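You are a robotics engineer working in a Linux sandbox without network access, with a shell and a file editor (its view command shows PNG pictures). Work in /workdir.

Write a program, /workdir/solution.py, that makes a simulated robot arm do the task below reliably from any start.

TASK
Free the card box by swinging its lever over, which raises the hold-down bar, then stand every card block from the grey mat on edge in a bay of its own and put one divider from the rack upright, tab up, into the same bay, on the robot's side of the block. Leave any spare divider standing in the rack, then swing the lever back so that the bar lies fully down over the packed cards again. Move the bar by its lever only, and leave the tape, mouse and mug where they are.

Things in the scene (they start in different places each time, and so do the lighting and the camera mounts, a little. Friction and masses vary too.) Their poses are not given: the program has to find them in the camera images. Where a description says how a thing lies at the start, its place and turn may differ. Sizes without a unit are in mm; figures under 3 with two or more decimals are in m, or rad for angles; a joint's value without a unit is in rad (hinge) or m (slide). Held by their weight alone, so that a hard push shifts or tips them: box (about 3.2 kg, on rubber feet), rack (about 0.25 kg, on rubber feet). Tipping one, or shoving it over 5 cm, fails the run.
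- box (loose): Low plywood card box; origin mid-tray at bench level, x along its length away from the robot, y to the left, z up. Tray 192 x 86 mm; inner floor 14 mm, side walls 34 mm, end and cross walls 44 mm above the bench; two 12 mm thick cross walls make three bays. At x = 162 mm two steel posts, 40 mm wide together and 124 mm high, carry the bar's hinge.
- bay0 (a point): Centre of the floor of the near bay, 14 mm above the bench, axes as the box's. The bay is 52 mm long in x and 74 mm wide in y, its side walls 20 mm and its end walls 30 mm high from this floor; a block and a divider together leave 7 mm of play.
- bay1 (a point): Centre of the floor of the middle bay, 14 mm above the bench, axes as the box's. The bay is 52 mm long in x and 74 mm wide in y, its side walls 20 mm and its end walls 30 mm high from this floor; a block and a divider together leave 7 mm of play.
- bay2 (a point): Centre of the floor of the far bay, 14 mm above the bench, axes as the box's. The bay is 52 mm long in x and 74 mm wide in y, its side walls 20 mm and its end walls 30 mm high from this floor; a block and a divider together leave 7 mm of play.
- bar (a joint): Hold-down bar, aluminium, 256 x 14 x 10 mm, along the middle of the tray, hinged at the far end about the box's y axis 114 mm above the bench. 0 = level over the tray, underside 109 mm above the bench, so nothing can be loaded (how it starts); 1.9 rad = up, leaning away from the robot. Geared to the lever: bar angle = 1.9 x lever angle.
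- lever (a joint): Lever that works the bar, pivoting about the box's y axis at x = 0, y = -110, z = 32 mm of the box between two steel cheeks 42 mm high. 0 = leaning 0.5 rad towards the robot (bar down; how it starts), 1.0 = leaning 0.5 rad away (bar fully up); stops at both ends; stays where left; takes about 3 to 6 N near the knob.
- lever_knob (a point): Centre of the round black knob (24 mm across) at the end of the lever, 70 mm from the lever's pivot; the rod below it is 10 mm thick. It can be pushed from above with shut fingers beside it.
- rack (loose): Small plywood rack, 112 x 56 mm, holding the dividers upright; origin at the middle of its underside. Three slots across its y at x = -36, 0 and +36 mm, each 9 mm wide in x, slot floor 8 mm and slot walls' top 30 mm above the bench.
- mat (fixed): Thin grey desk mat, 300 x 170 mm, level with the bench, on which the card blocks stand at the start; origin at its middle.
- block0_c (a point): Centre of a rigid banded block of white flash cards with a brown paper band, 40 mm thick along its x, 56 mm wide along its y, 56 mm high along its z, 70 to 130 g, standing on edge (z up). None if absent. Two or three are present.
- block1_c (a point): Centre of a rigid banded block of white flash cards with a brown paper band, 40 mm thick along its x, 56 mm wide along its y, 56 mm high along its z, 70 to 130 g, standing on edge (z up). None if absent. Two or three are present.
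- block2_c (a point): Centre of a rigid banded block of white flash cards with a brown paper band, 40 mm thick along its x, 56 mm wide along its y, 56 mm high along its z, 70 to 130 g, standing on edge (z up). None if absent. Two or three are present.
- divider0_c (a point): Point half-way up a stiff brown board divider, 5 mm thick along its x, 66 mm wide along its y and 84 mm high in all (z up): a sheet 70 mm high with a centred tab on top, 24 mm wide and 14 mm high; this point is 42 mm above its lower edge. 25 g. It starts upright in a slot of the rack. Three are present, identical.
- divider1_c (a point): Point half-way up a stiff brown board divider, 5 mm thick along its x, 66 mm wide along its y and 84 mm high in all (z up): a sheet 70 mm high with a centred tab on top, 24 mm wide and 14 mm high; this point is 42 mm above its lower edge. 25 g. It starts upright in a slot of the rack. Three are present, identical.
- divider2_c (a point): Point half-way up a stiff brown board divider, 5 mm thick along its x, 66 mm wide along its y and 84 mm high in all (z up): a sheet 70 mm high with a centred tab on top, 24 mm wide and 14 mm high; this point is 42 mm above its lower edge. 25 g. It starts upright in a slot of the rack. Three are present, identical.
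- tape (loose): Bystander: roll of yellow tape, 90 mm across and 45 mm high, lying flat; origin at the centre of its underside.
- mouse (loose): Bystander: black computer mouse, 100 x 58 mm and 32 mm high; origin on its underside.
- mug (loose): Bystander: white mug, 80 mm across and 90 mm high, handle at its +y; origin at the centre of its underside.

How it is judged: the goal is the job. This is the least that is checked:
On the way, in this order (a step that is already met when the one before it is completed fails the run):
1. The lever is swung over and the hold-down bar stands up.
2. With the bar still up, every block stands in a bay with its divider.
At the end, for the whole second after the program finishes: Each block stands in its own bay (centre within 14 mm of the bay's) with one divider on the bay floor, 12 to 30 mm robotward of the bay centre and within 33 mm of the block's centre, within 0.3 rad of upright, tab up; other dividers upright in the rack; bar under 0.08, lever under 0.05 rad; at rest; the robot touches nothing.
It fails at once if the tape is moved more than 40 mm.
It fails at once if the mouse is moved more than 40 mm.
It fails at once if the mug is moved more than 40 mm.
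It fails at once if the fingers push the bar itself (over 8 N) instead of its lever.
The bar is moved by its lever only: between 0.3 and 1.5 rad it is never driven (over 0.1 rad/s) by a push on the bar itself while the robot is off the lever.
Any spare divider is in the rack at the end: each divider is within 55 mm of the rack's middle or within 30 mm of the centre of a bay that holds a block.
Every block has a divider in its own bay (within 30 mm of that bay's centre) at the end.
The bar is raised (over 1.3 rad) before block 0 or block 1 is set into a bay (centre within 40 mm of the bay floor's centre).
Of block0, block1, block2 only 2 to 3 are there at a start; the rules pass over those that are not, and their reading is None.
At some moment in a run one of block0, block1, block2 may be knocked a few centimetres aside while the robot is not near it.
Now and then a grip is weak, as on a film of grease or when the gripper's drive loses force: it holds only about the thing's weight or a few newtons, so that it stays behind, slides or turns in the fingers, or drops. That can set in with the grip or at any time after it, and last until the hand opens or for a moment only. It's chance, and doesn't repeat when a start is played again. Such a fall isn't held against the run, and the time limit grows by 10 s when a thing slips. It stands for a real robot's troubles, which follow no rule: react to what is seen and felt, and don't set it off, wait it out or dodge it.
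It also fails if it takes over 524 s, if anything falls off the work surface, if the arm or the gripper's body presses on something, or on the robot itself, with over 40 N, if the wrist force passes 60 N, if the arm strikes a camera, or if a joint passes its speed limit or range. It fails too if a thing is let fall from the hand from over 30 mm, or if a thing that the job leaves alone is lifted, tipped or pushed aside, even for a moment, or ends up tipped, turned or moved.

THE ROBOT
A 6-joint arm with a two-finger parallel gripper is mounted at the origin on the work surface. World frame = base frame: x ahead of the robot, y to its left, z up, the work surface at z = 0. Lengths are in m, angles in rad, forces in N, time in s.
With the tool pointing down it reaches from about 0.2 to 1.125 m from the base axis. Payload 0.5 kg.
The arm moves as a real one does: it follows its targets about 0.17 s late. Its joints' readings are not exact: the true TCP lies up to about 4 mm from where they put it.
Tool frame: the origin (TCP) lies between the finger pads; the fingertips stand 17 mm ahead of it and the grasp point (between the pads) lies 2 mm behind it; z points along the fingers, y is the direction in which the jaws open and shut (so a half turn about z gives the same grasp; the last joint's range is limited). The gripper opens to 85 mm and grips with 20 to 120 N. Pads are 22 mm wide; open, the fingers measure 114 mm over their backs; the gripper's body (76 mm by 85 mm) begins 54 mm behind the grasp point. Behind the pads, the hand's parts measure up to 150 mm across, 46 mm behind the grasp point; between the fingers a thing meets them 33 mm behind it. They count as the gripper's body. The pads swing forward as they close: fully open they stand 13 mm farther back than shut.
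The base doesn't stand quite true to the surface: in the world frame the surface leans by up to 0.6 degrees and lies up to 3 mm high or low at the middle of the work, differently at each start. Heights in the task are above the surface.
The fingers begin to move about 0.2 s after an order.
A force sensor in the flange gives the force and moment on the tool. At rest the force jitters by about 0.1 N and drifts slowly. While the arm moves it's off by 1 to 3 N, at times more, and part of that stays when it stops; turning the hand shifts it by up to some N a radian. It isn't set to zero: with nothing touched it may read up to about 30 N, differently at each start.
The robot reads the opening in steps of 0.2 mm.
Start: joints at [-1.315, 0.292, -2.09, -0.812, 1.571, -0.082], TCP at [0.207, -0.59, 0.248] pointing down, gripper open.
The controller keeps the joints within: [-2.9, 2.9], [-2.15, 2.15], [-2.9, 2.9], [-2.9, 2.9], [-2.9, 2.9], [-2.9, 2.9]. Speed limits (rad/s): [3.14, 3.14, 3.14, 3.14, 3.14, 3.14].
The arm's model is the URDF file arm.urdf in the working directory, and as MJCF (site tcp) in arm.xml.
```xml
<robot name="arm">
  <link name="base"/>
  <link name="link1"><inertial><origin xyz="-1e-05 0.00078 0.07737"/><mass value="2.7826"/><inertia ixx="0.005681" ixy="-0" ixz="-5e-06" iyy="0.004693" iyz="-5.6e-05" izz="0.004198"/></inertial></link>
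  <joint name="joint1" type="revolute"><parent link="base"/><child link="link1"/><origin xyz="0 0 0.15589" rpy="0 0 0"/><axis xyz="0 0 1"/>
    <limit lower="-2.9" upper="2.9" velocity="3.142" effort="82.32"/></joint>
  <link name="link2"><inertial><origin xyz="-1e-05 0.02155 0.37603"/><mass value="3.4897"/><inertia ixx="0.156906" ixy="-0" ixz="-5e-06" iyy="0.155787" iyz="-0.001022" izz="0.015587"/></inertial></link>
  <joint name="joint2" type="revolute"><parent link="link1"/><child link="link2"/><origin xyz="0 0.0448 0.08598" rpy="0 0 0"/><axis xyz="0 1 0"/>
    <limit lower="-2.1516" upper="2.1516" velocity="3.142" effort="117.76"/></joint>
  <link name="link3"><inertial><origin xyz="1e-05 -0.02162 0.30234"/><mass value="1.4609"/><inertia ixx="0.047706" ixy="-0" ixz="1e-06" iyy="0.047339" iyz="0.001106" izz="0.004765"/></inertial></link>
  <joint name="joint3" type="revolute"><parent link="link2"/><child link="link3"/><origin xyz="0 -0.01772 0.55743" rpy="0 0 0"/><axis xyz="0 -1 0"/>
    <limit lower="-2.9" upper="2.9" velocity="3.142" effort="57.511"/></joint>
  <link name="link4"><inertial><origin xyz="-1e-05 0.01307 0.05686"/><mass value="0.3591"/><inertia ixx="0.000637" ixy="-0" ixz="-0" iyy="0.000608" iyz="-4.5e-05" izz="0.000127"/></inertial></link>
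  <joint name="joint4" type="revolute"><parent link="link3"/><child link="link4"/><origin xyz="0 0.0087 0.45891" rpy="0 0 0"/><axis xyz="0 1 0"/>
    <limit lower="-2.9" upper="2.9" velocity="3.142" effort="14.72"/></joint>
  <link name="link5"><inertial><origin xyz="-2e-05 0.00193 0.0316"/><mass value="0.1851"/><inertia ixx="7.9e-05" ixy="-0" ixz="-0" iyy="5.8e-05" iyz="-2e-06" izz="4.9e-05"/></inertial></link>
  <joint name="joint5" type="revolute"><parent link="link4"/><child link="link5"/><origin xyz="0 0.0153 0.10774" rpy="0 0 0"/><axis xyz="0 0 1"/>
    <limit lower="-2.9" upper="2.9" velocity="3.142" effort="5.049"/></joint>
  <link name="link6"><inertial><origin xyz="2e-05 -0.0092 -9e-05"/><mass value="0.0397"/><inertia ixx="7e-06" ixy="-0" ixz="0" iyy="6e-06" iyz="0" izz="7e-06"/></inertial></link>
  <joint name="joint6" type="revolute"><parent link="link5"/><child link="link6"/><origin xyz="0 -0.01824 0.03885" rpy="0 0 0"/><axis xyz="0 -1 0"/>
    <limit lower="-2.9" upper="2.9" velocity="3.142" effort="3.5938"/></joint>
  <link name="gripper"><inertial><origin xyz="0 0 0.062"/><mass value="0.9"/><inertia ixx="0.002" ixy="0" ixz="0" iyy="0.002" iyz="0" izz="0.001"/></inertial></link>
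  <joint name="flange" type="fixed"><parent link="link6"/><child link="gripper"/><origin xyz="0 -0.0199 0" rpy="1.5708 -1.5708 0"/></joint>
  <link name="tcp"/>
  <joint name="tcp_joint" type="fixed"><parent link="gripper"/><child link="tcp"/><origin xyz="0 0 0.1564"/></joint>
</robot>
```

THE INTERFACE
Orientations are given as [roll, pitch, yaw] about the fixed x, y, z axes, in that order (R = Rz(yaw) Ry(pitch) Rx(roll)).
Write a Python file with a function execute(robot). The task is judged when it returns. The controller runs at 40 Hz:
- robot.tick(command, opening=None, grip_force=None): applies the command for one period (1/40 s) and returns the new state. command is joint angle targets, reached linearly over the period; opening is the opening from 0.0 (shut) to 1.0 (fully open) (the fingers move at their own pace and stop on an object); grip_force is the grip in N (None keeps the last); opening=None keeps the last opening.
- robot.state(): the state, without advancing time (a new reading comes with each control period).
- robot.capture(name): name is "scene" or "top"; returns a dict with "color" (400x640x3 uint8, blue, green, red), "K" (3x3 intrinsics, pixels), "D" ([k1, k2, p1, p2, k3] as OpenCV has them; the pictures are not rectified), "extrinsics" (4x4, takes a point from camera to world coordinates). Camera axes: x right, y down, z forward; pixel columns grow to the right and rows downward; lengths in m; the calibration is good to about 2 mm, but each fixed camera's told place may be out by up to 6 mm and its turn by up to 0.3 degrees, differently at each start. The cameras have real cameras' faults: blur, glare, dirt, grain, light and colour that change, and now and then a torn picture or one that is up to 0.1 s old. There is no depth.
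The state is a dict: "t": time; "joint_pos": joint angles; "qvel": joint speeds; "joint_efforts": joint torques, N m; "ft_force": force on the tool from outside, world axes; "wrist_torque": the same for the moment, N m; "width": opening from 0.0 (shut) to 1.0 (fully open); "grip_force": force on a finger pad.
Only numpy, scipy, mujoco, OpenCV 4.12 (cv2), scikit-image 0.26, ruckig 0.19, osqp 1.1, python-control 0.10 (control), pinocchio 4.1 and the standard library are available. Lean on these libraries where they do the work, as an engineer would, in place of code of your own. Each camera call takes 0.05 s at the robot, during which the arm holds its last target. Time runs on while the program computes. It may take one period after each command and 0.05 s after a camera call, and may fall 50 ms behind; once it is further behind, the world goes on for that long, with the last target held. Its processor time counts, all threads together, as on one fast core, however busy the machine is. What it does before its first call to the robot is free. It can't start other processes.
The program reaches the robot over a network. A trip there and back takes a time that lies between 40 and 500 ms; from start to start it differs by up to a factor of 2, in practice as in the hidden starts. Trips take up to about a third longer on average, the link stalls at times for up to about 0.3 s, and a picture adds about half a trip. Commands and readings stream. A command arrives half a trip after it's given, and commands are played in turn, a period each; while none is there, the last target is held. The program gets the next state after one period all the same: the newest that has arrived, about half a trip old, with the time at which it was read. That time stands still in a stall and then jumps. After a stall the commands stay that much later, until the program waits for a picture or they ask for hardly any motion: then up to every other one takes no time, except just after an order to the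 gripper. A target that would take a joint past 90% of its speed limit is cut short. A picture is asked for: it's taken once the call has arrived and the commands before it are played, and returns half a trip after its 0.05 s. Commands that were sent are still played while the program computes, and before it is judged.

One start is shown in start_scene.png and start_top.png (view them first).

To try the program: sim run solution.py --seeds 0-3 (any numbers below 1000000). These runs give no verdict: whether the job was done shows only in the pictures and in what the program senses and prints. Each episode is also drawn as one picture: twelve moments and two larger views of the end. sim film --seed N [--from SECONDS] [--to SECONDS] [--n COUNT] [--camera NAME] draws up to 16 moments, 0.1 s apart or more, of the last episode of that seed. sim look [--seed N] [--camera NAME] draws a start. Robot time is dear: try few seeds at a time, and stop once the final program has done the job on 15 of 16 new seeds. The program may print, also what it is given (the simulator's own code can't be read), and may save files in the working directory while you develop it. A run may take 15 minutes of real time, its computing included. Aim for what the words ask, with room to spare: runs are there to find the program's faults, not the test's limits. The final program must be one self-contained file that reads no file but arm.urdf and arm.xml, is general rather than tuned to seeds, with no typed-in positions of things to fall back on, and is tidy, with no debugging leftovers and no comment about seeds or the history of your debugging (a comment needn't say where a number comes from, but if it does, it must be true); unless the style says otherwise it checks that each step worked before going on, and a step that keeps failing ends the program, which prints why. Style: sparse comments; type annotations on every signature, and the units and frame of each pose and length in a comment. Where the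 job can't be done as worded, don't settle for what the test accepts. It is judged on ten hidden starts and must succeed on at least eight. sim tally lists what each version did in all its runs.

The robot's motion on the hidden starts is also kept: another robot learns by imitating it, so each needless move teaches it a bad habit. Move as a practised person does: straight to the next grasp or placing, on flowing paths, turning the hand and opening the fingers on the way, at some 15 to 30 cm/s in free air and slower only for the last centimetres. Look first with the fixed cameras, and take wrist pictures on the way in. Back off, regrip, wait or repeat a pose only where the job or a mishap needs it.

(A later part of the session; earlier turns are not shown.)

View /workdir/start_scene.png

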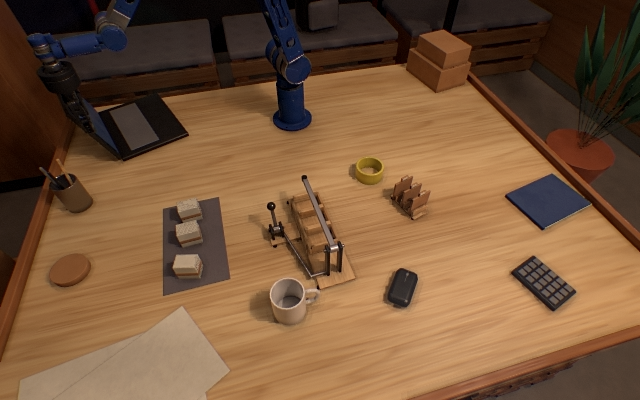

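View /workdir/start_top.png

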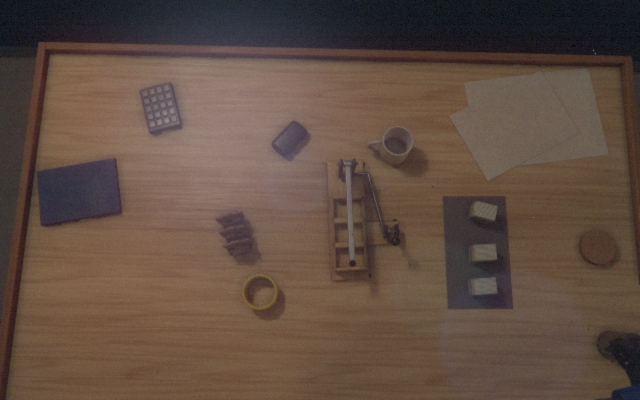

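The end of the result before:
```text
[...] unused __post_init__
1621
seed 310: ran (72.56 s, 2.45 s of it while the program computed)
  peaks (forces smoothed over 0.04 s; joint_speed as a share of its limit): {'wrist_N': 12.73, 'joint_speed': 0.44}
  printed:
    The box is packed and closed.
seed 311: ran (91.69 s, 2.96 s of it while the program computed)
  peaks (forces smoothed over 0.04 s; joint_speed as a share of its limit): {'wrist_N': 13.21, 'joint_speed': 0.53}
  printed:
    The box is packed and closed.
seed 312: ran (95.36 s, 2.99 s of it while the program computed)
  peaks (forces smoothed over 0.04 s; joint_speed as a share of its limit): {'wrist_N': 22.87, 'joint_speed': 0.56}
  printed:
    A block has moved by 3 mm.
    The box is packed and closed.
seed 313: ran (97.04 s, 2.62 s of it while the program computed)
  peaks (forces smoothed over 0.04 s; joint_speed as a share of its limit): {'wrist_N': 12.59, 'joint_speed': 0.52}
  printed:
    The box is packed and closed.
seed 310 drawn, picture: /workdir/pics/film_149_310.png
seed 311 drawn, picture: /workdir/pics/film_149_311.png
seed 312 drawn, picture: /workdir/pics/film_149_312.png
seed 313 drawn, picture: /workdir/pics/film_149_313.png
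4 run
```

```bash
cd /workdir; sim run solution.py --seeds 314-317; cat > dev/ends.py <<'E'
import cv2,glob,sys,numpy as np
rows=[]
for s in sys.argv[1:]:
    f=sorted(glob.glob(f'/workdir/pics/film_*_{s}.png'),key=lambda n:int(n.split('_')[1]))[-1]; im=cv2.imread(f)[675:]
    a=np.hstack([im[110:330,100:500],im[130:350,690:1100]]); a=cv2.resize(np.clip(a*(120/a.mean()),0,255).astype(np.uint8),None,fx=2.3,fy=2.3,interpolation=cv2.INTER_CUBIC); cv2.putText(a,s,(5,25),0,.8,(0,0,255),2); rows.append(a)
cv2.imwrite('/tmp/ends.png',np.vstack(rows))
E
python dev/ends.py 310 311 312 313; cp /tmp/ends.png /tmp/ends0.png; python dev/ends.py 314 315 316 317
```

View /tmp/ends0.png

View /tmp/ends.png

```text
seed 314: ran (99.66 s, 2.88 s of it while the program computed)
  peaks (forces smoothed over 0.04 s; joint_speed as a share of its limit): {'wrist_N': 10.66, 'joint_speed': 0.51}
  printed:
    The box is packed and closed.
seed 315: ran (100.78 s, 2.76 s of it while the program computed)
  peaks (forces smoothed over 0.04 s; joint_speed as a share of its limit): {'wrist_N': 16.1, 'joint_speed': 0.41}
  printed:
    The box is packed and closed.
seed 316: ran (68.29 s, 2.63 s of it while the program computed)
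  peaks (forces smoothed over 0.04 s; joint_speed as a share of its limit): {'wrist_N': 12.66, 'joint_speed': 0.52}
  printed:
    The box is packed and closed.
seed 317: ran (70.55 s, 2.58 s of it while the program computed)
  peaks (forces smoothed over 0.04 s; joint_speed as a share of its limit): {'wrist_N': 11.18, 'joint_speed': 0.5}
  printed:
    The box is packed and closed.
seed 314 drawn, picture: /workdir/pics/film_153_314.png
seed 315 drawn, picture: /workdir/pics/film_153_315.png
seed 316 drawn, picture: /workdir/pics/film_153_316.png
seed 317 drawn, picture: /workdir/pics/film_153_317.png
4 run
```

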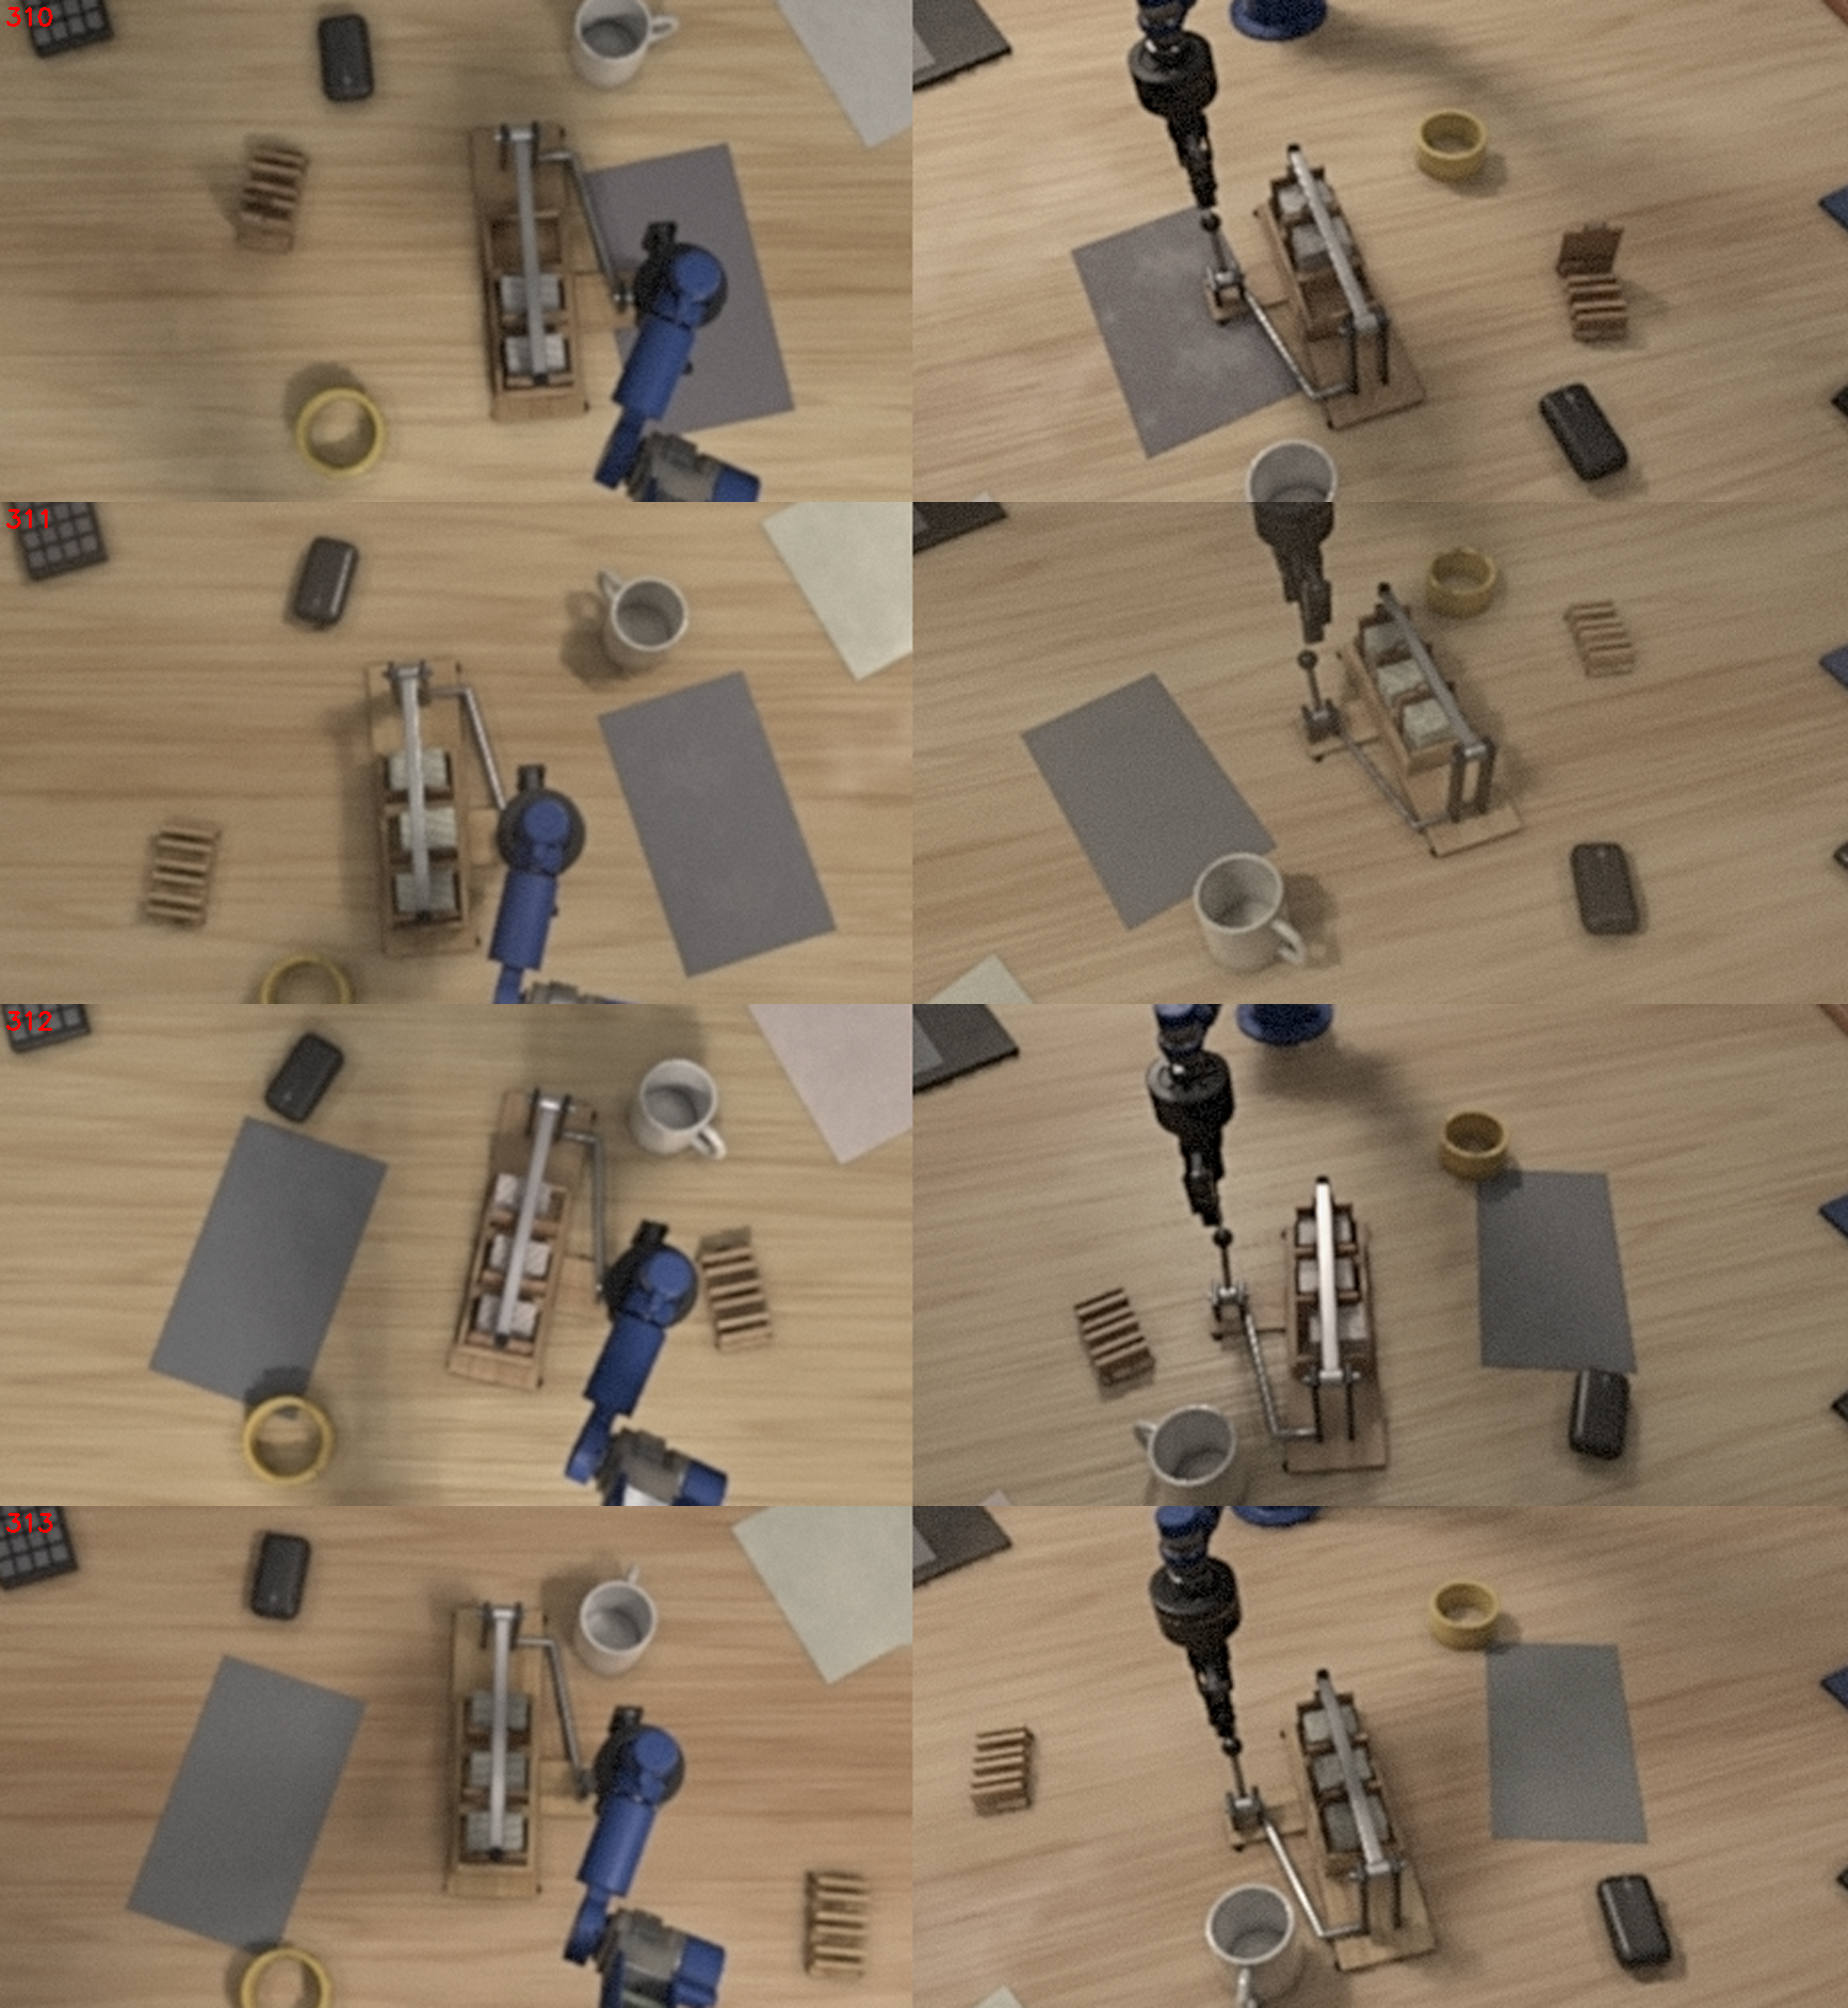

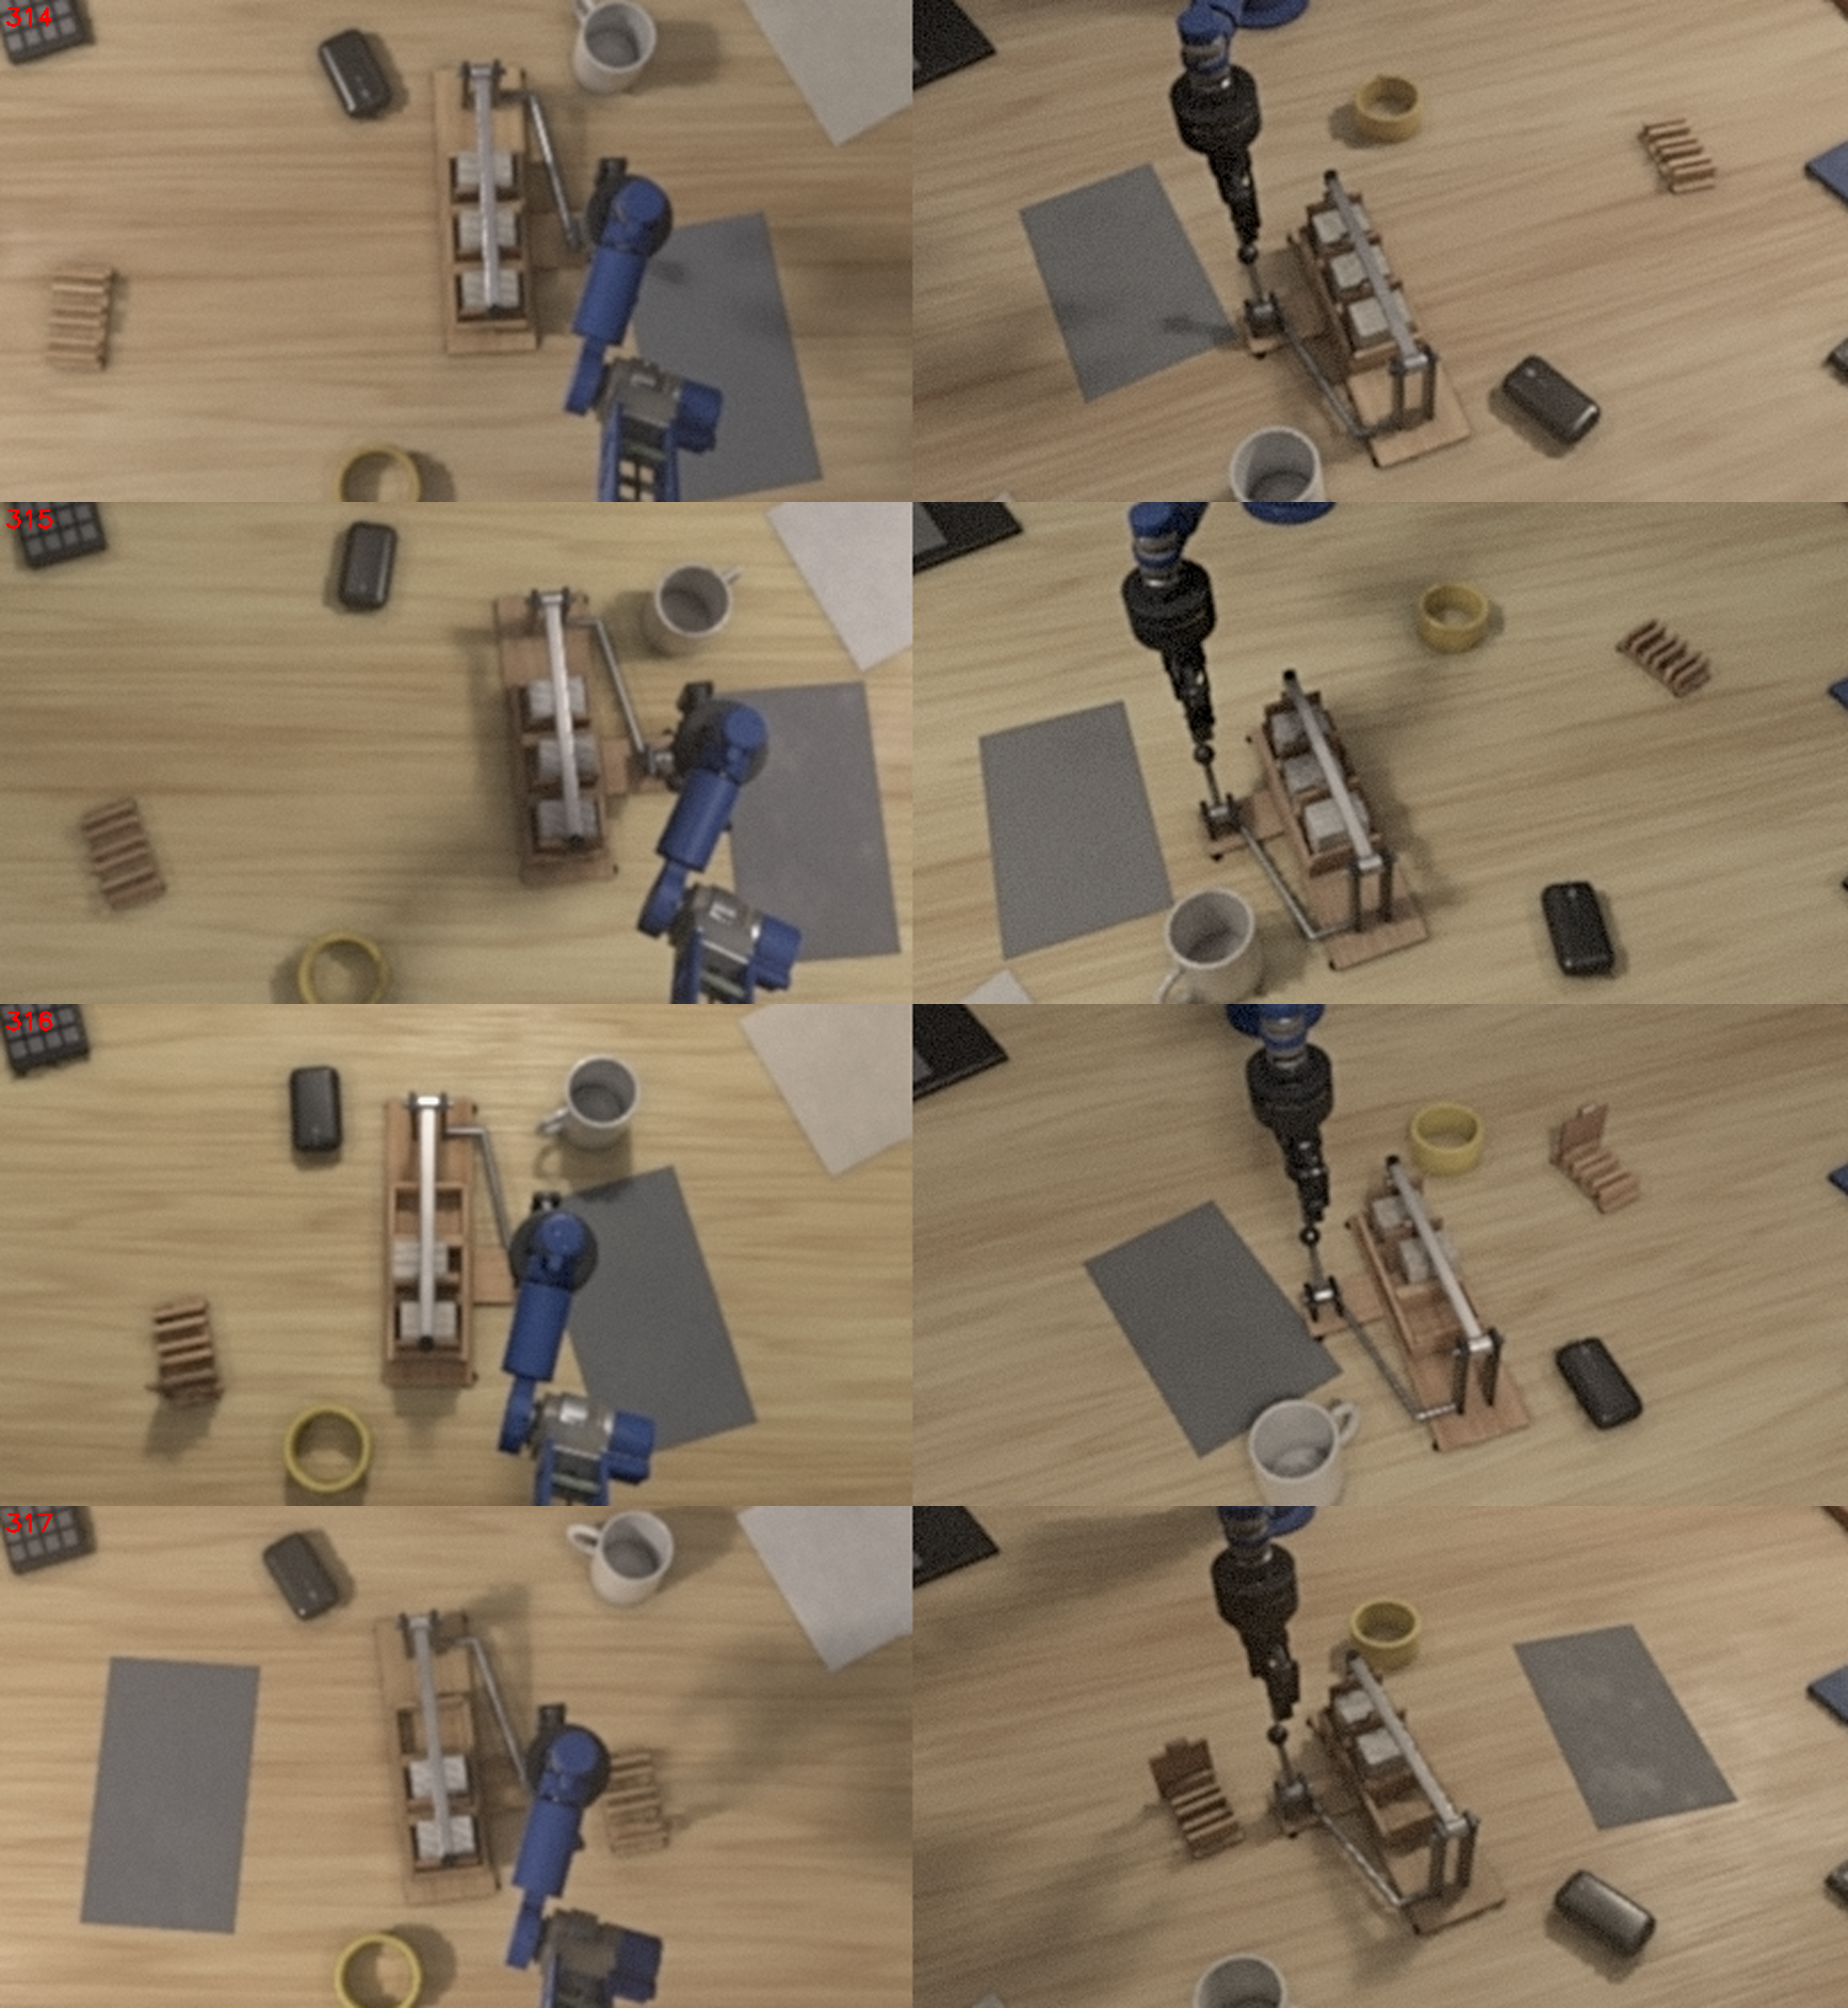

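```bash
cd /workdir; sim run solution.py --seeds 318-321; python dev/ends.py 318 319 320 321
```

View /tmp/ends.png

```text
seed 318: ran (99.84 s, 2.04 s of it while the program computed)
  peaks (forces smoothed over 0.04 s; joint_speed as a share of its limit): {'wrist_N': 14.51, 'joint_speed': 0.59}
  printed:
    The grip on a block is weak; gripping again.
    The grip on a divider is weak; gripping again.
    The box is packed and closed.
seed 319: ran (98.98 s, 2.66 s of it while the program computed)
  peaks (forces smoothed over 0.04 s; joint_speed as a share of its limit): {'wrist_N': 13.64, 'joint_speed': 0.57}
  printed:
    The box is packed and closed.
seed 320: ran (94.77 s, 3.49 s of it while the program computed)
  peaks (forces smoothed over 0.04 s; joint_speed as a share of its limit): {'wrist_N': 12.56, 'joint_speed': 0.6}
  printed:
    The box is packed and closed.
seed 321: ran (71.44 s, 3.02 s of it while the program computed)
  peaks (forces smoothed over 0.04 s; joint_speed as a share of its limit): {'wrist_N': 11.23, 'joint_speed': 0.58}
  printed:
    The box is packed and closed.
seed 318 drawn, picture: /workdir/pics/film_157_318.png
seed 319 drawn, picture: /workdir/pics/film_157_319.png
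seed 320 drawn, picture: /workdir/pics/film_157_320.png
seed 321 drawn, picture: /workdir/pics/film_157_321.png
4 run
```

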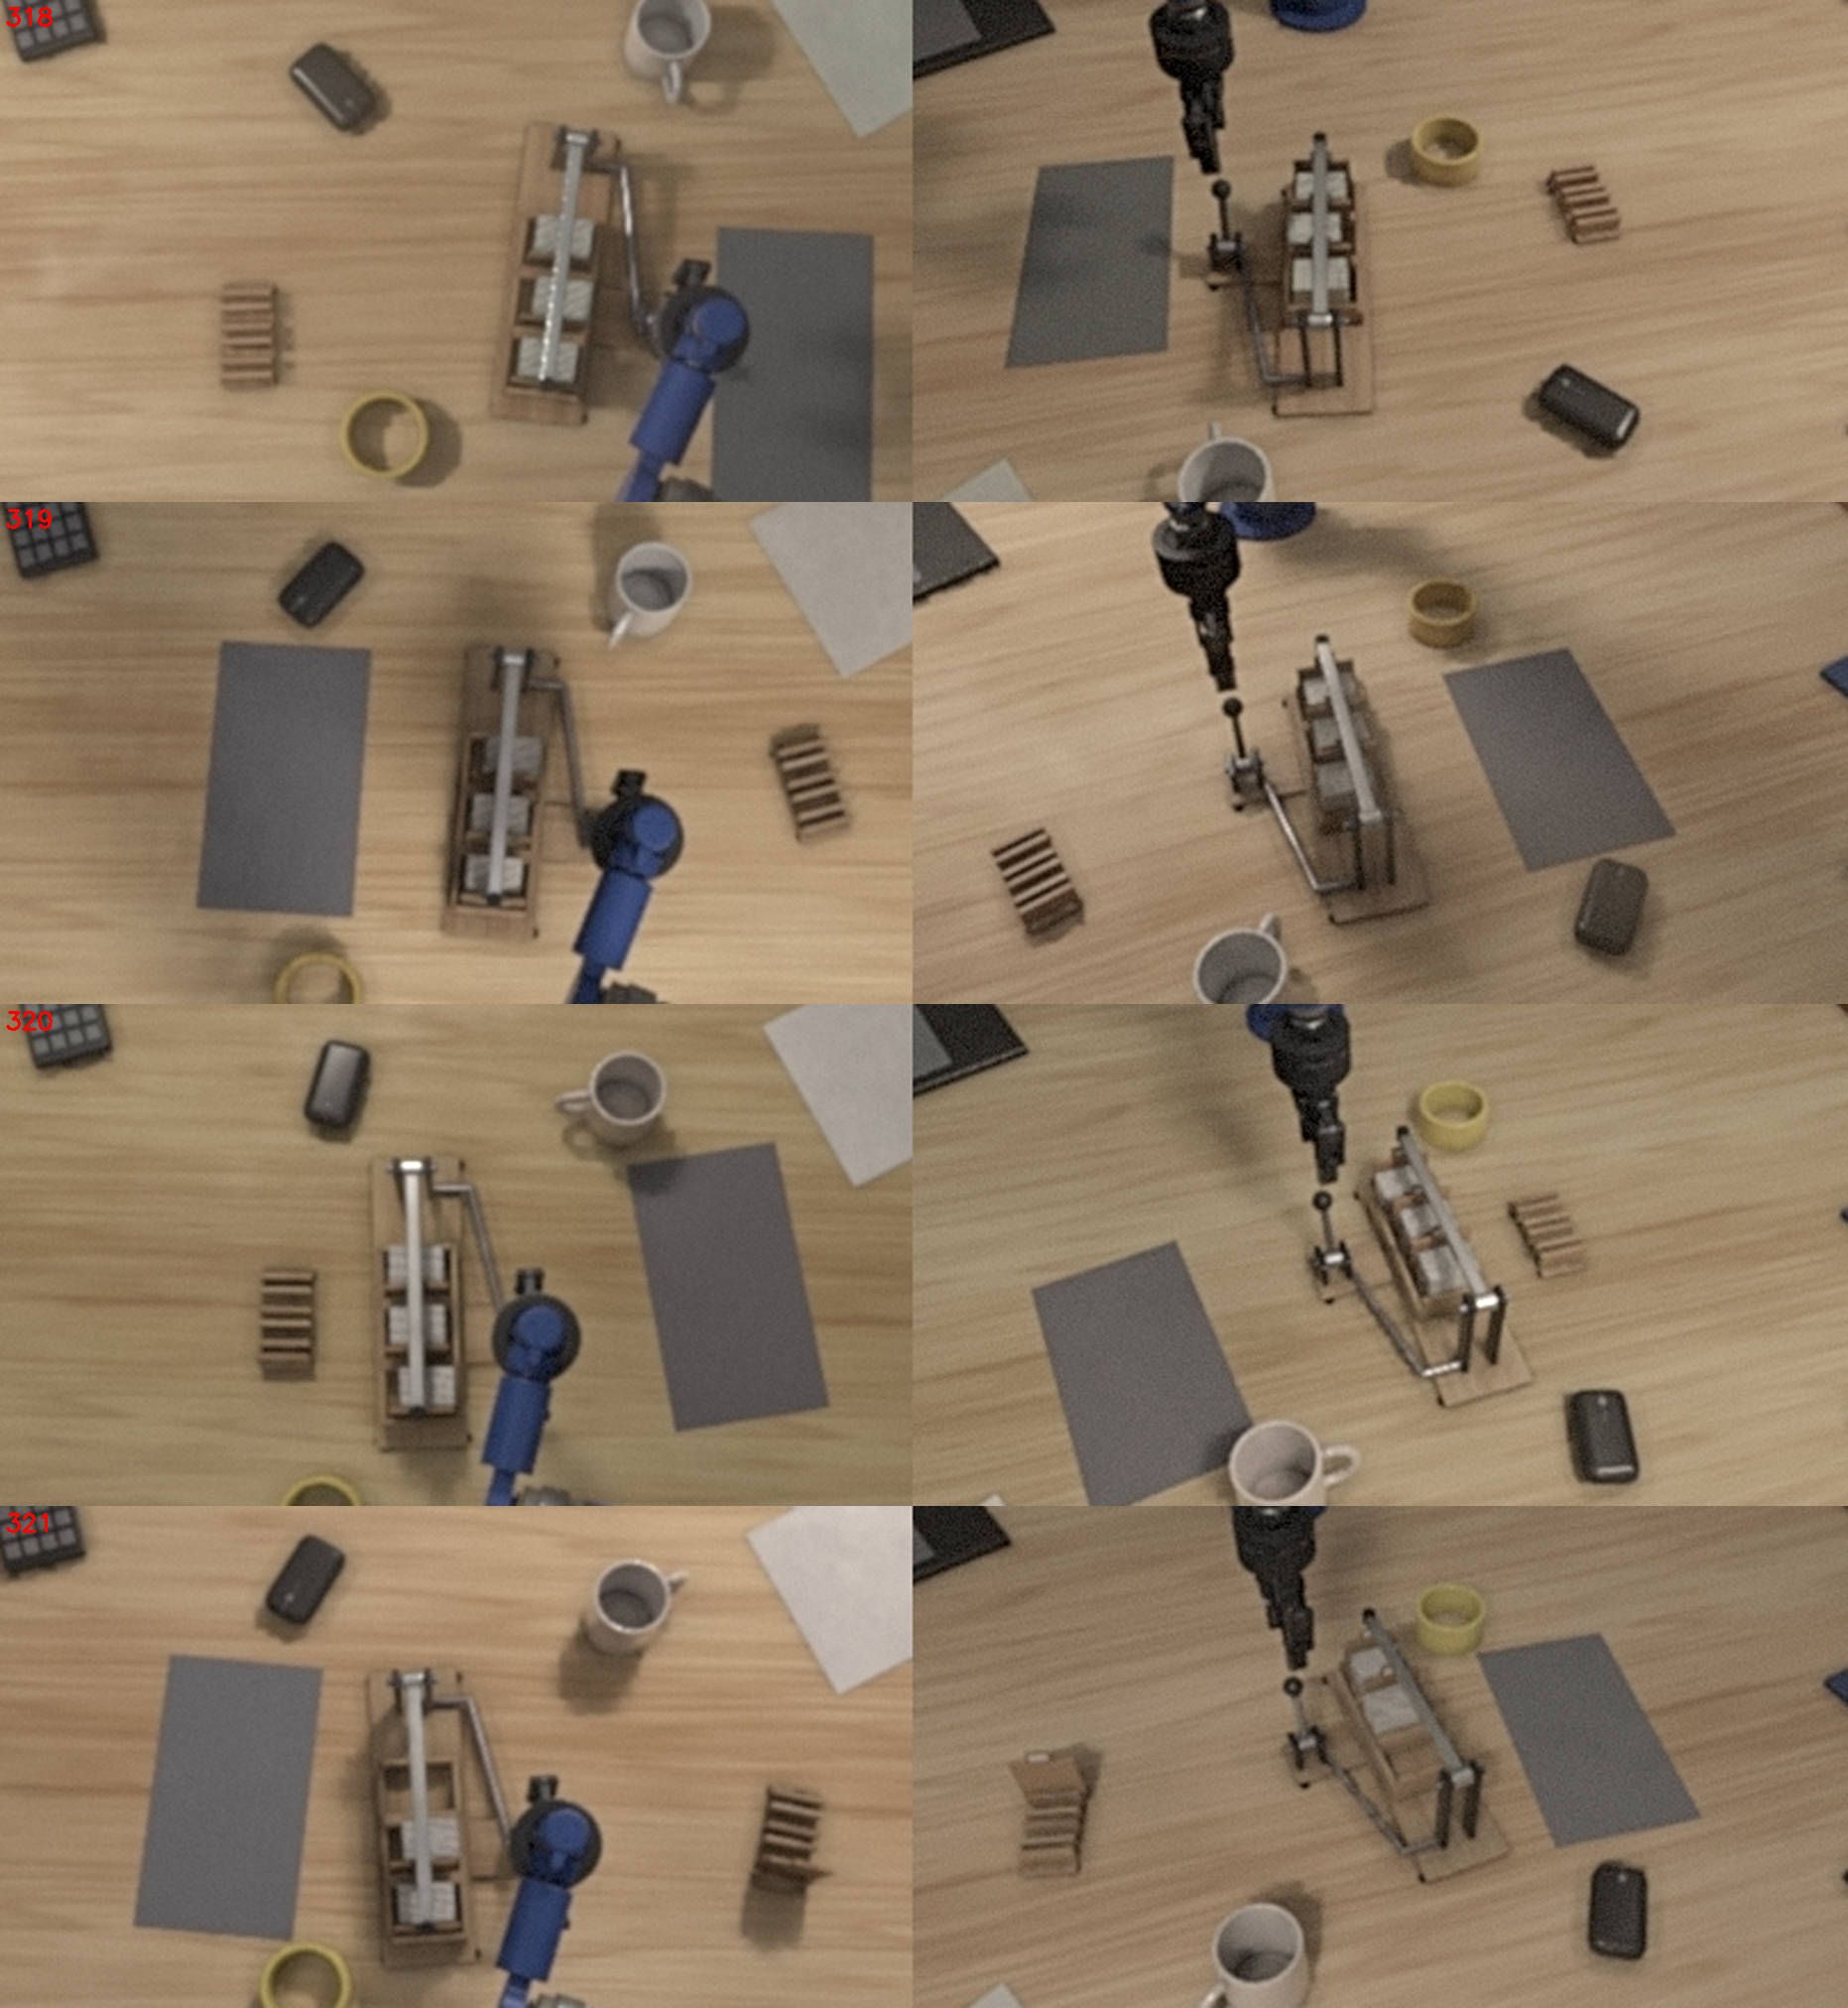

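```bash
cd /workdir; sim run solution.py --seeds 322-325; python dev/ends.py 322 323 324 325; sim tally | tail -12; grep -n -i "seed\|DEV\b\|debug\|pickle\|open(" solution.py
```

View /tmp/ends.png

```text
seed 322: ran (97.1 s, 2.97 s of it while the program computed)
  peaks (forces smoothed over 0.04 s; joint_speed as a share of its limit): {'wrist_N': 10.83, 'joint_speed': 0.61}
  printed:
    The box is packed and closed.
seed 323: ran (72.93 s, 0.99 s of it while the program computed)
  peaks (forces smoothed over 0.04 s; joint_speed as a share of its limit): {'wrist_N': 14.9, 'joint_speed': 0.56}
  printed:
    The box is packed and closed.
seed 324: ran (70.06 s, 2.48 s of it while the program computed)
  peaks (forces smoothed over 0.04 s; joint_speed as a share of its limit): {'wrist_N': 13.6, 'joint_speed': 0.54}
  printed:
    The box is packed and closed.
seed 325: ran (101.99 s, 4.09 s of it while the program computed)
  peaks (forces smoothed over 0.04 s; joint_speed as a share of its limit): {'wrist_N': 15.45, 'joint_speed': 0.52}
  printed:
    A block has moved by 48 mm.
    Looking for a block.
    The box is packed and closed.
seed 322 drawn, picture: /workdir/pics/film_161_322.png
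seed 323 drawn, picture: /workdir/pics/film_161_323.png
seed 324 drawn, picture: /workdir/pics/film_161_324.png
seed 325 drawn, picture: /workdir/pics/film_161_325.png
4 run
version 15, dev/x.py: 1 runs, on seeds 9; peak wrist force 60 N, highest fall 86 mm, largest shift of a thing to be left alone 0 mm
version 16, dev/x.py: 1 runs, on seeds 14; peak wrist force 36 N, highest fall 63 mm, largest shift of a thing to be left alone 0 mm
version 17, dev/x.py: 1 runs, on seeds 9; peak wrist force 24 N, highest fall 79 mm, largest shift of a thing to be left alone 0 mm
version 18, solution.py: 4 runs, on seeds 100-103; peak wrist force 14 N, highest fall 0 mm, largest shift of a thing to be left alone 0 mm
version 19, dev/p.py: 2 runs, on seeds 101,103; peak wrist force 13 N, highest fall 0 mm, largest shift of a thing to be left alone 0 mm
version 20, dev/p.py: 4 runs, on seeds 103-106; peak wrist force 12 N, highest fall 0 mm, largest shift of a thing to be left alone 0 mm
version 21, dev/grab.py: 80 runs, on seeds 200-279; peak wrist force 0 N, highest fall 0 mm, largest shift of a thing to be left alone 0 mm
version 22, dev/p.py: 2 runs, on seeds 213,215; peak wrist force 60 N, highest fall 0 mm, largest shift of a thing to be left alone 0 mm
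version 23, dev/p.py: 2 runs, on seeds 7,215; peak wrist force 20 N, highest fall 0 mm, largest shift of a thing to be left alone 0 mm
version 24, solution.py: 4 runs, on seeds 300-303; peak wrist force 18 N, highest fall 0 mm, largest shift of a thing to be left alone 0 mm
version 25, dev/x.py: 1 runs, on seeds 302; peak wrist force 9 N, highest fall 0 mm, largest shift of a thing to be left alone 0 mm
version 26, solution.py as it stands: 16 runs, on seeds 310-325; peak wrist force 23 N, highest fall 2 mm, largest shift of a thing to be left alone 0 mm
```

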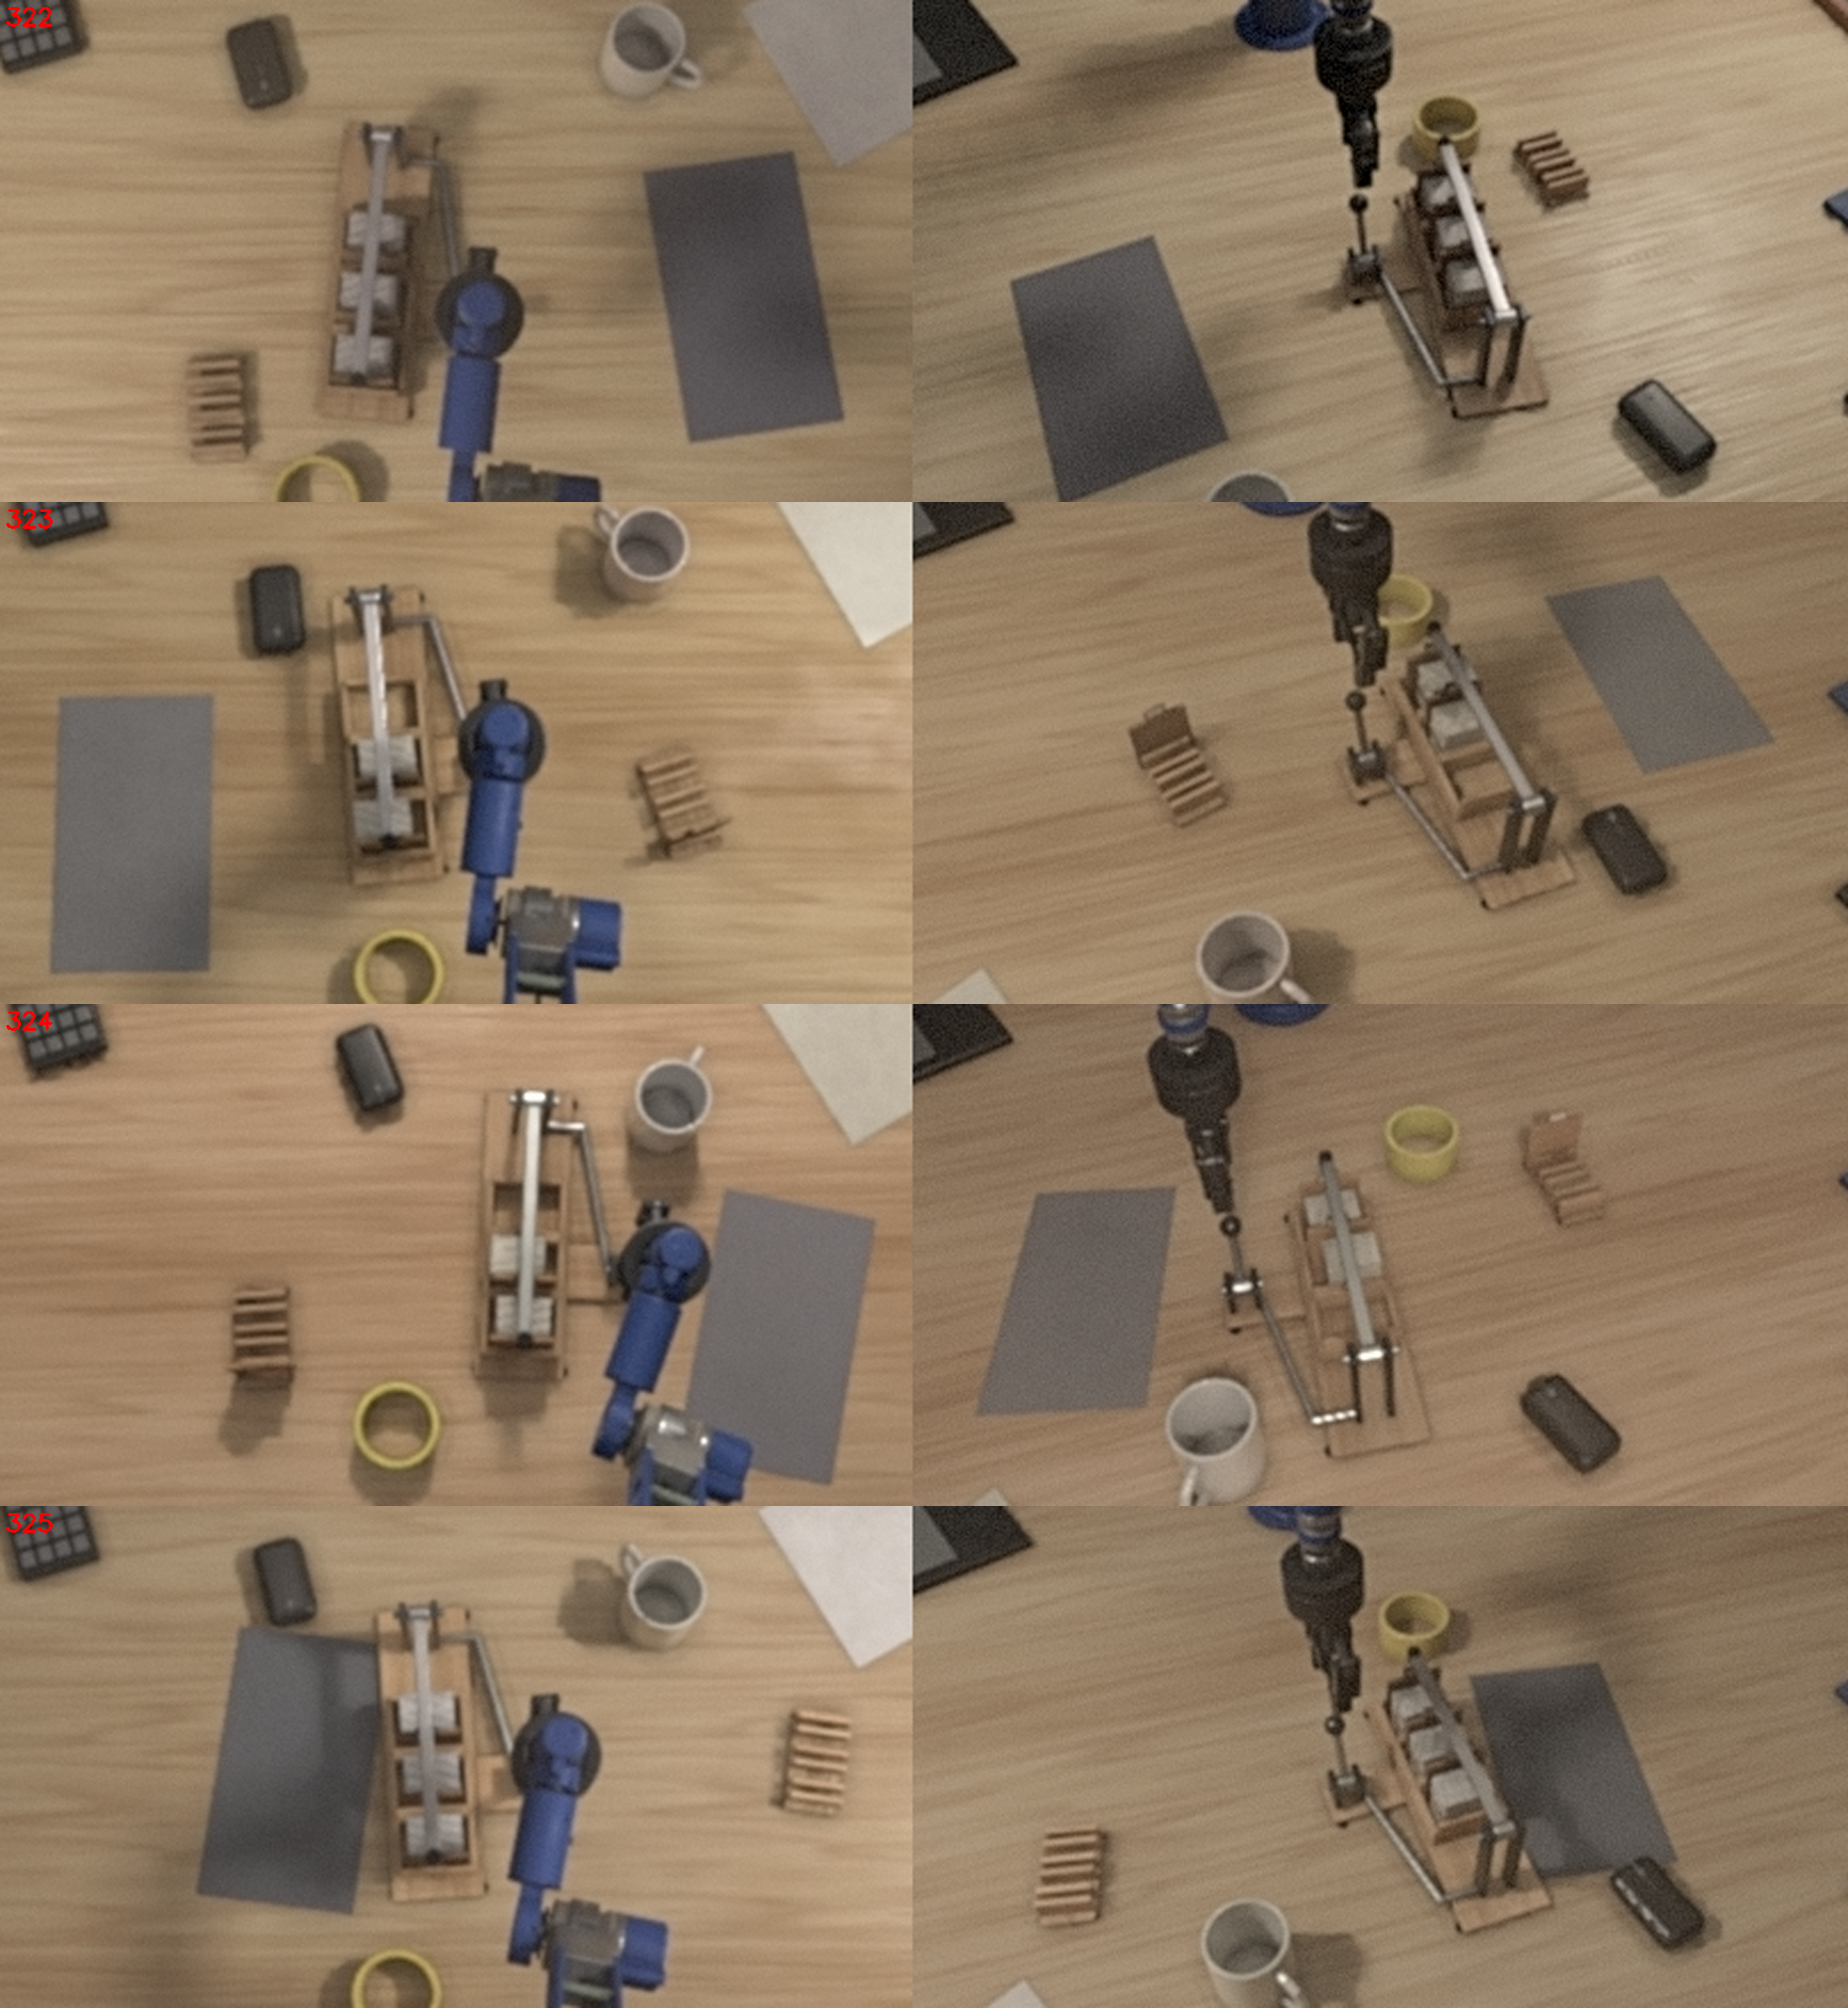

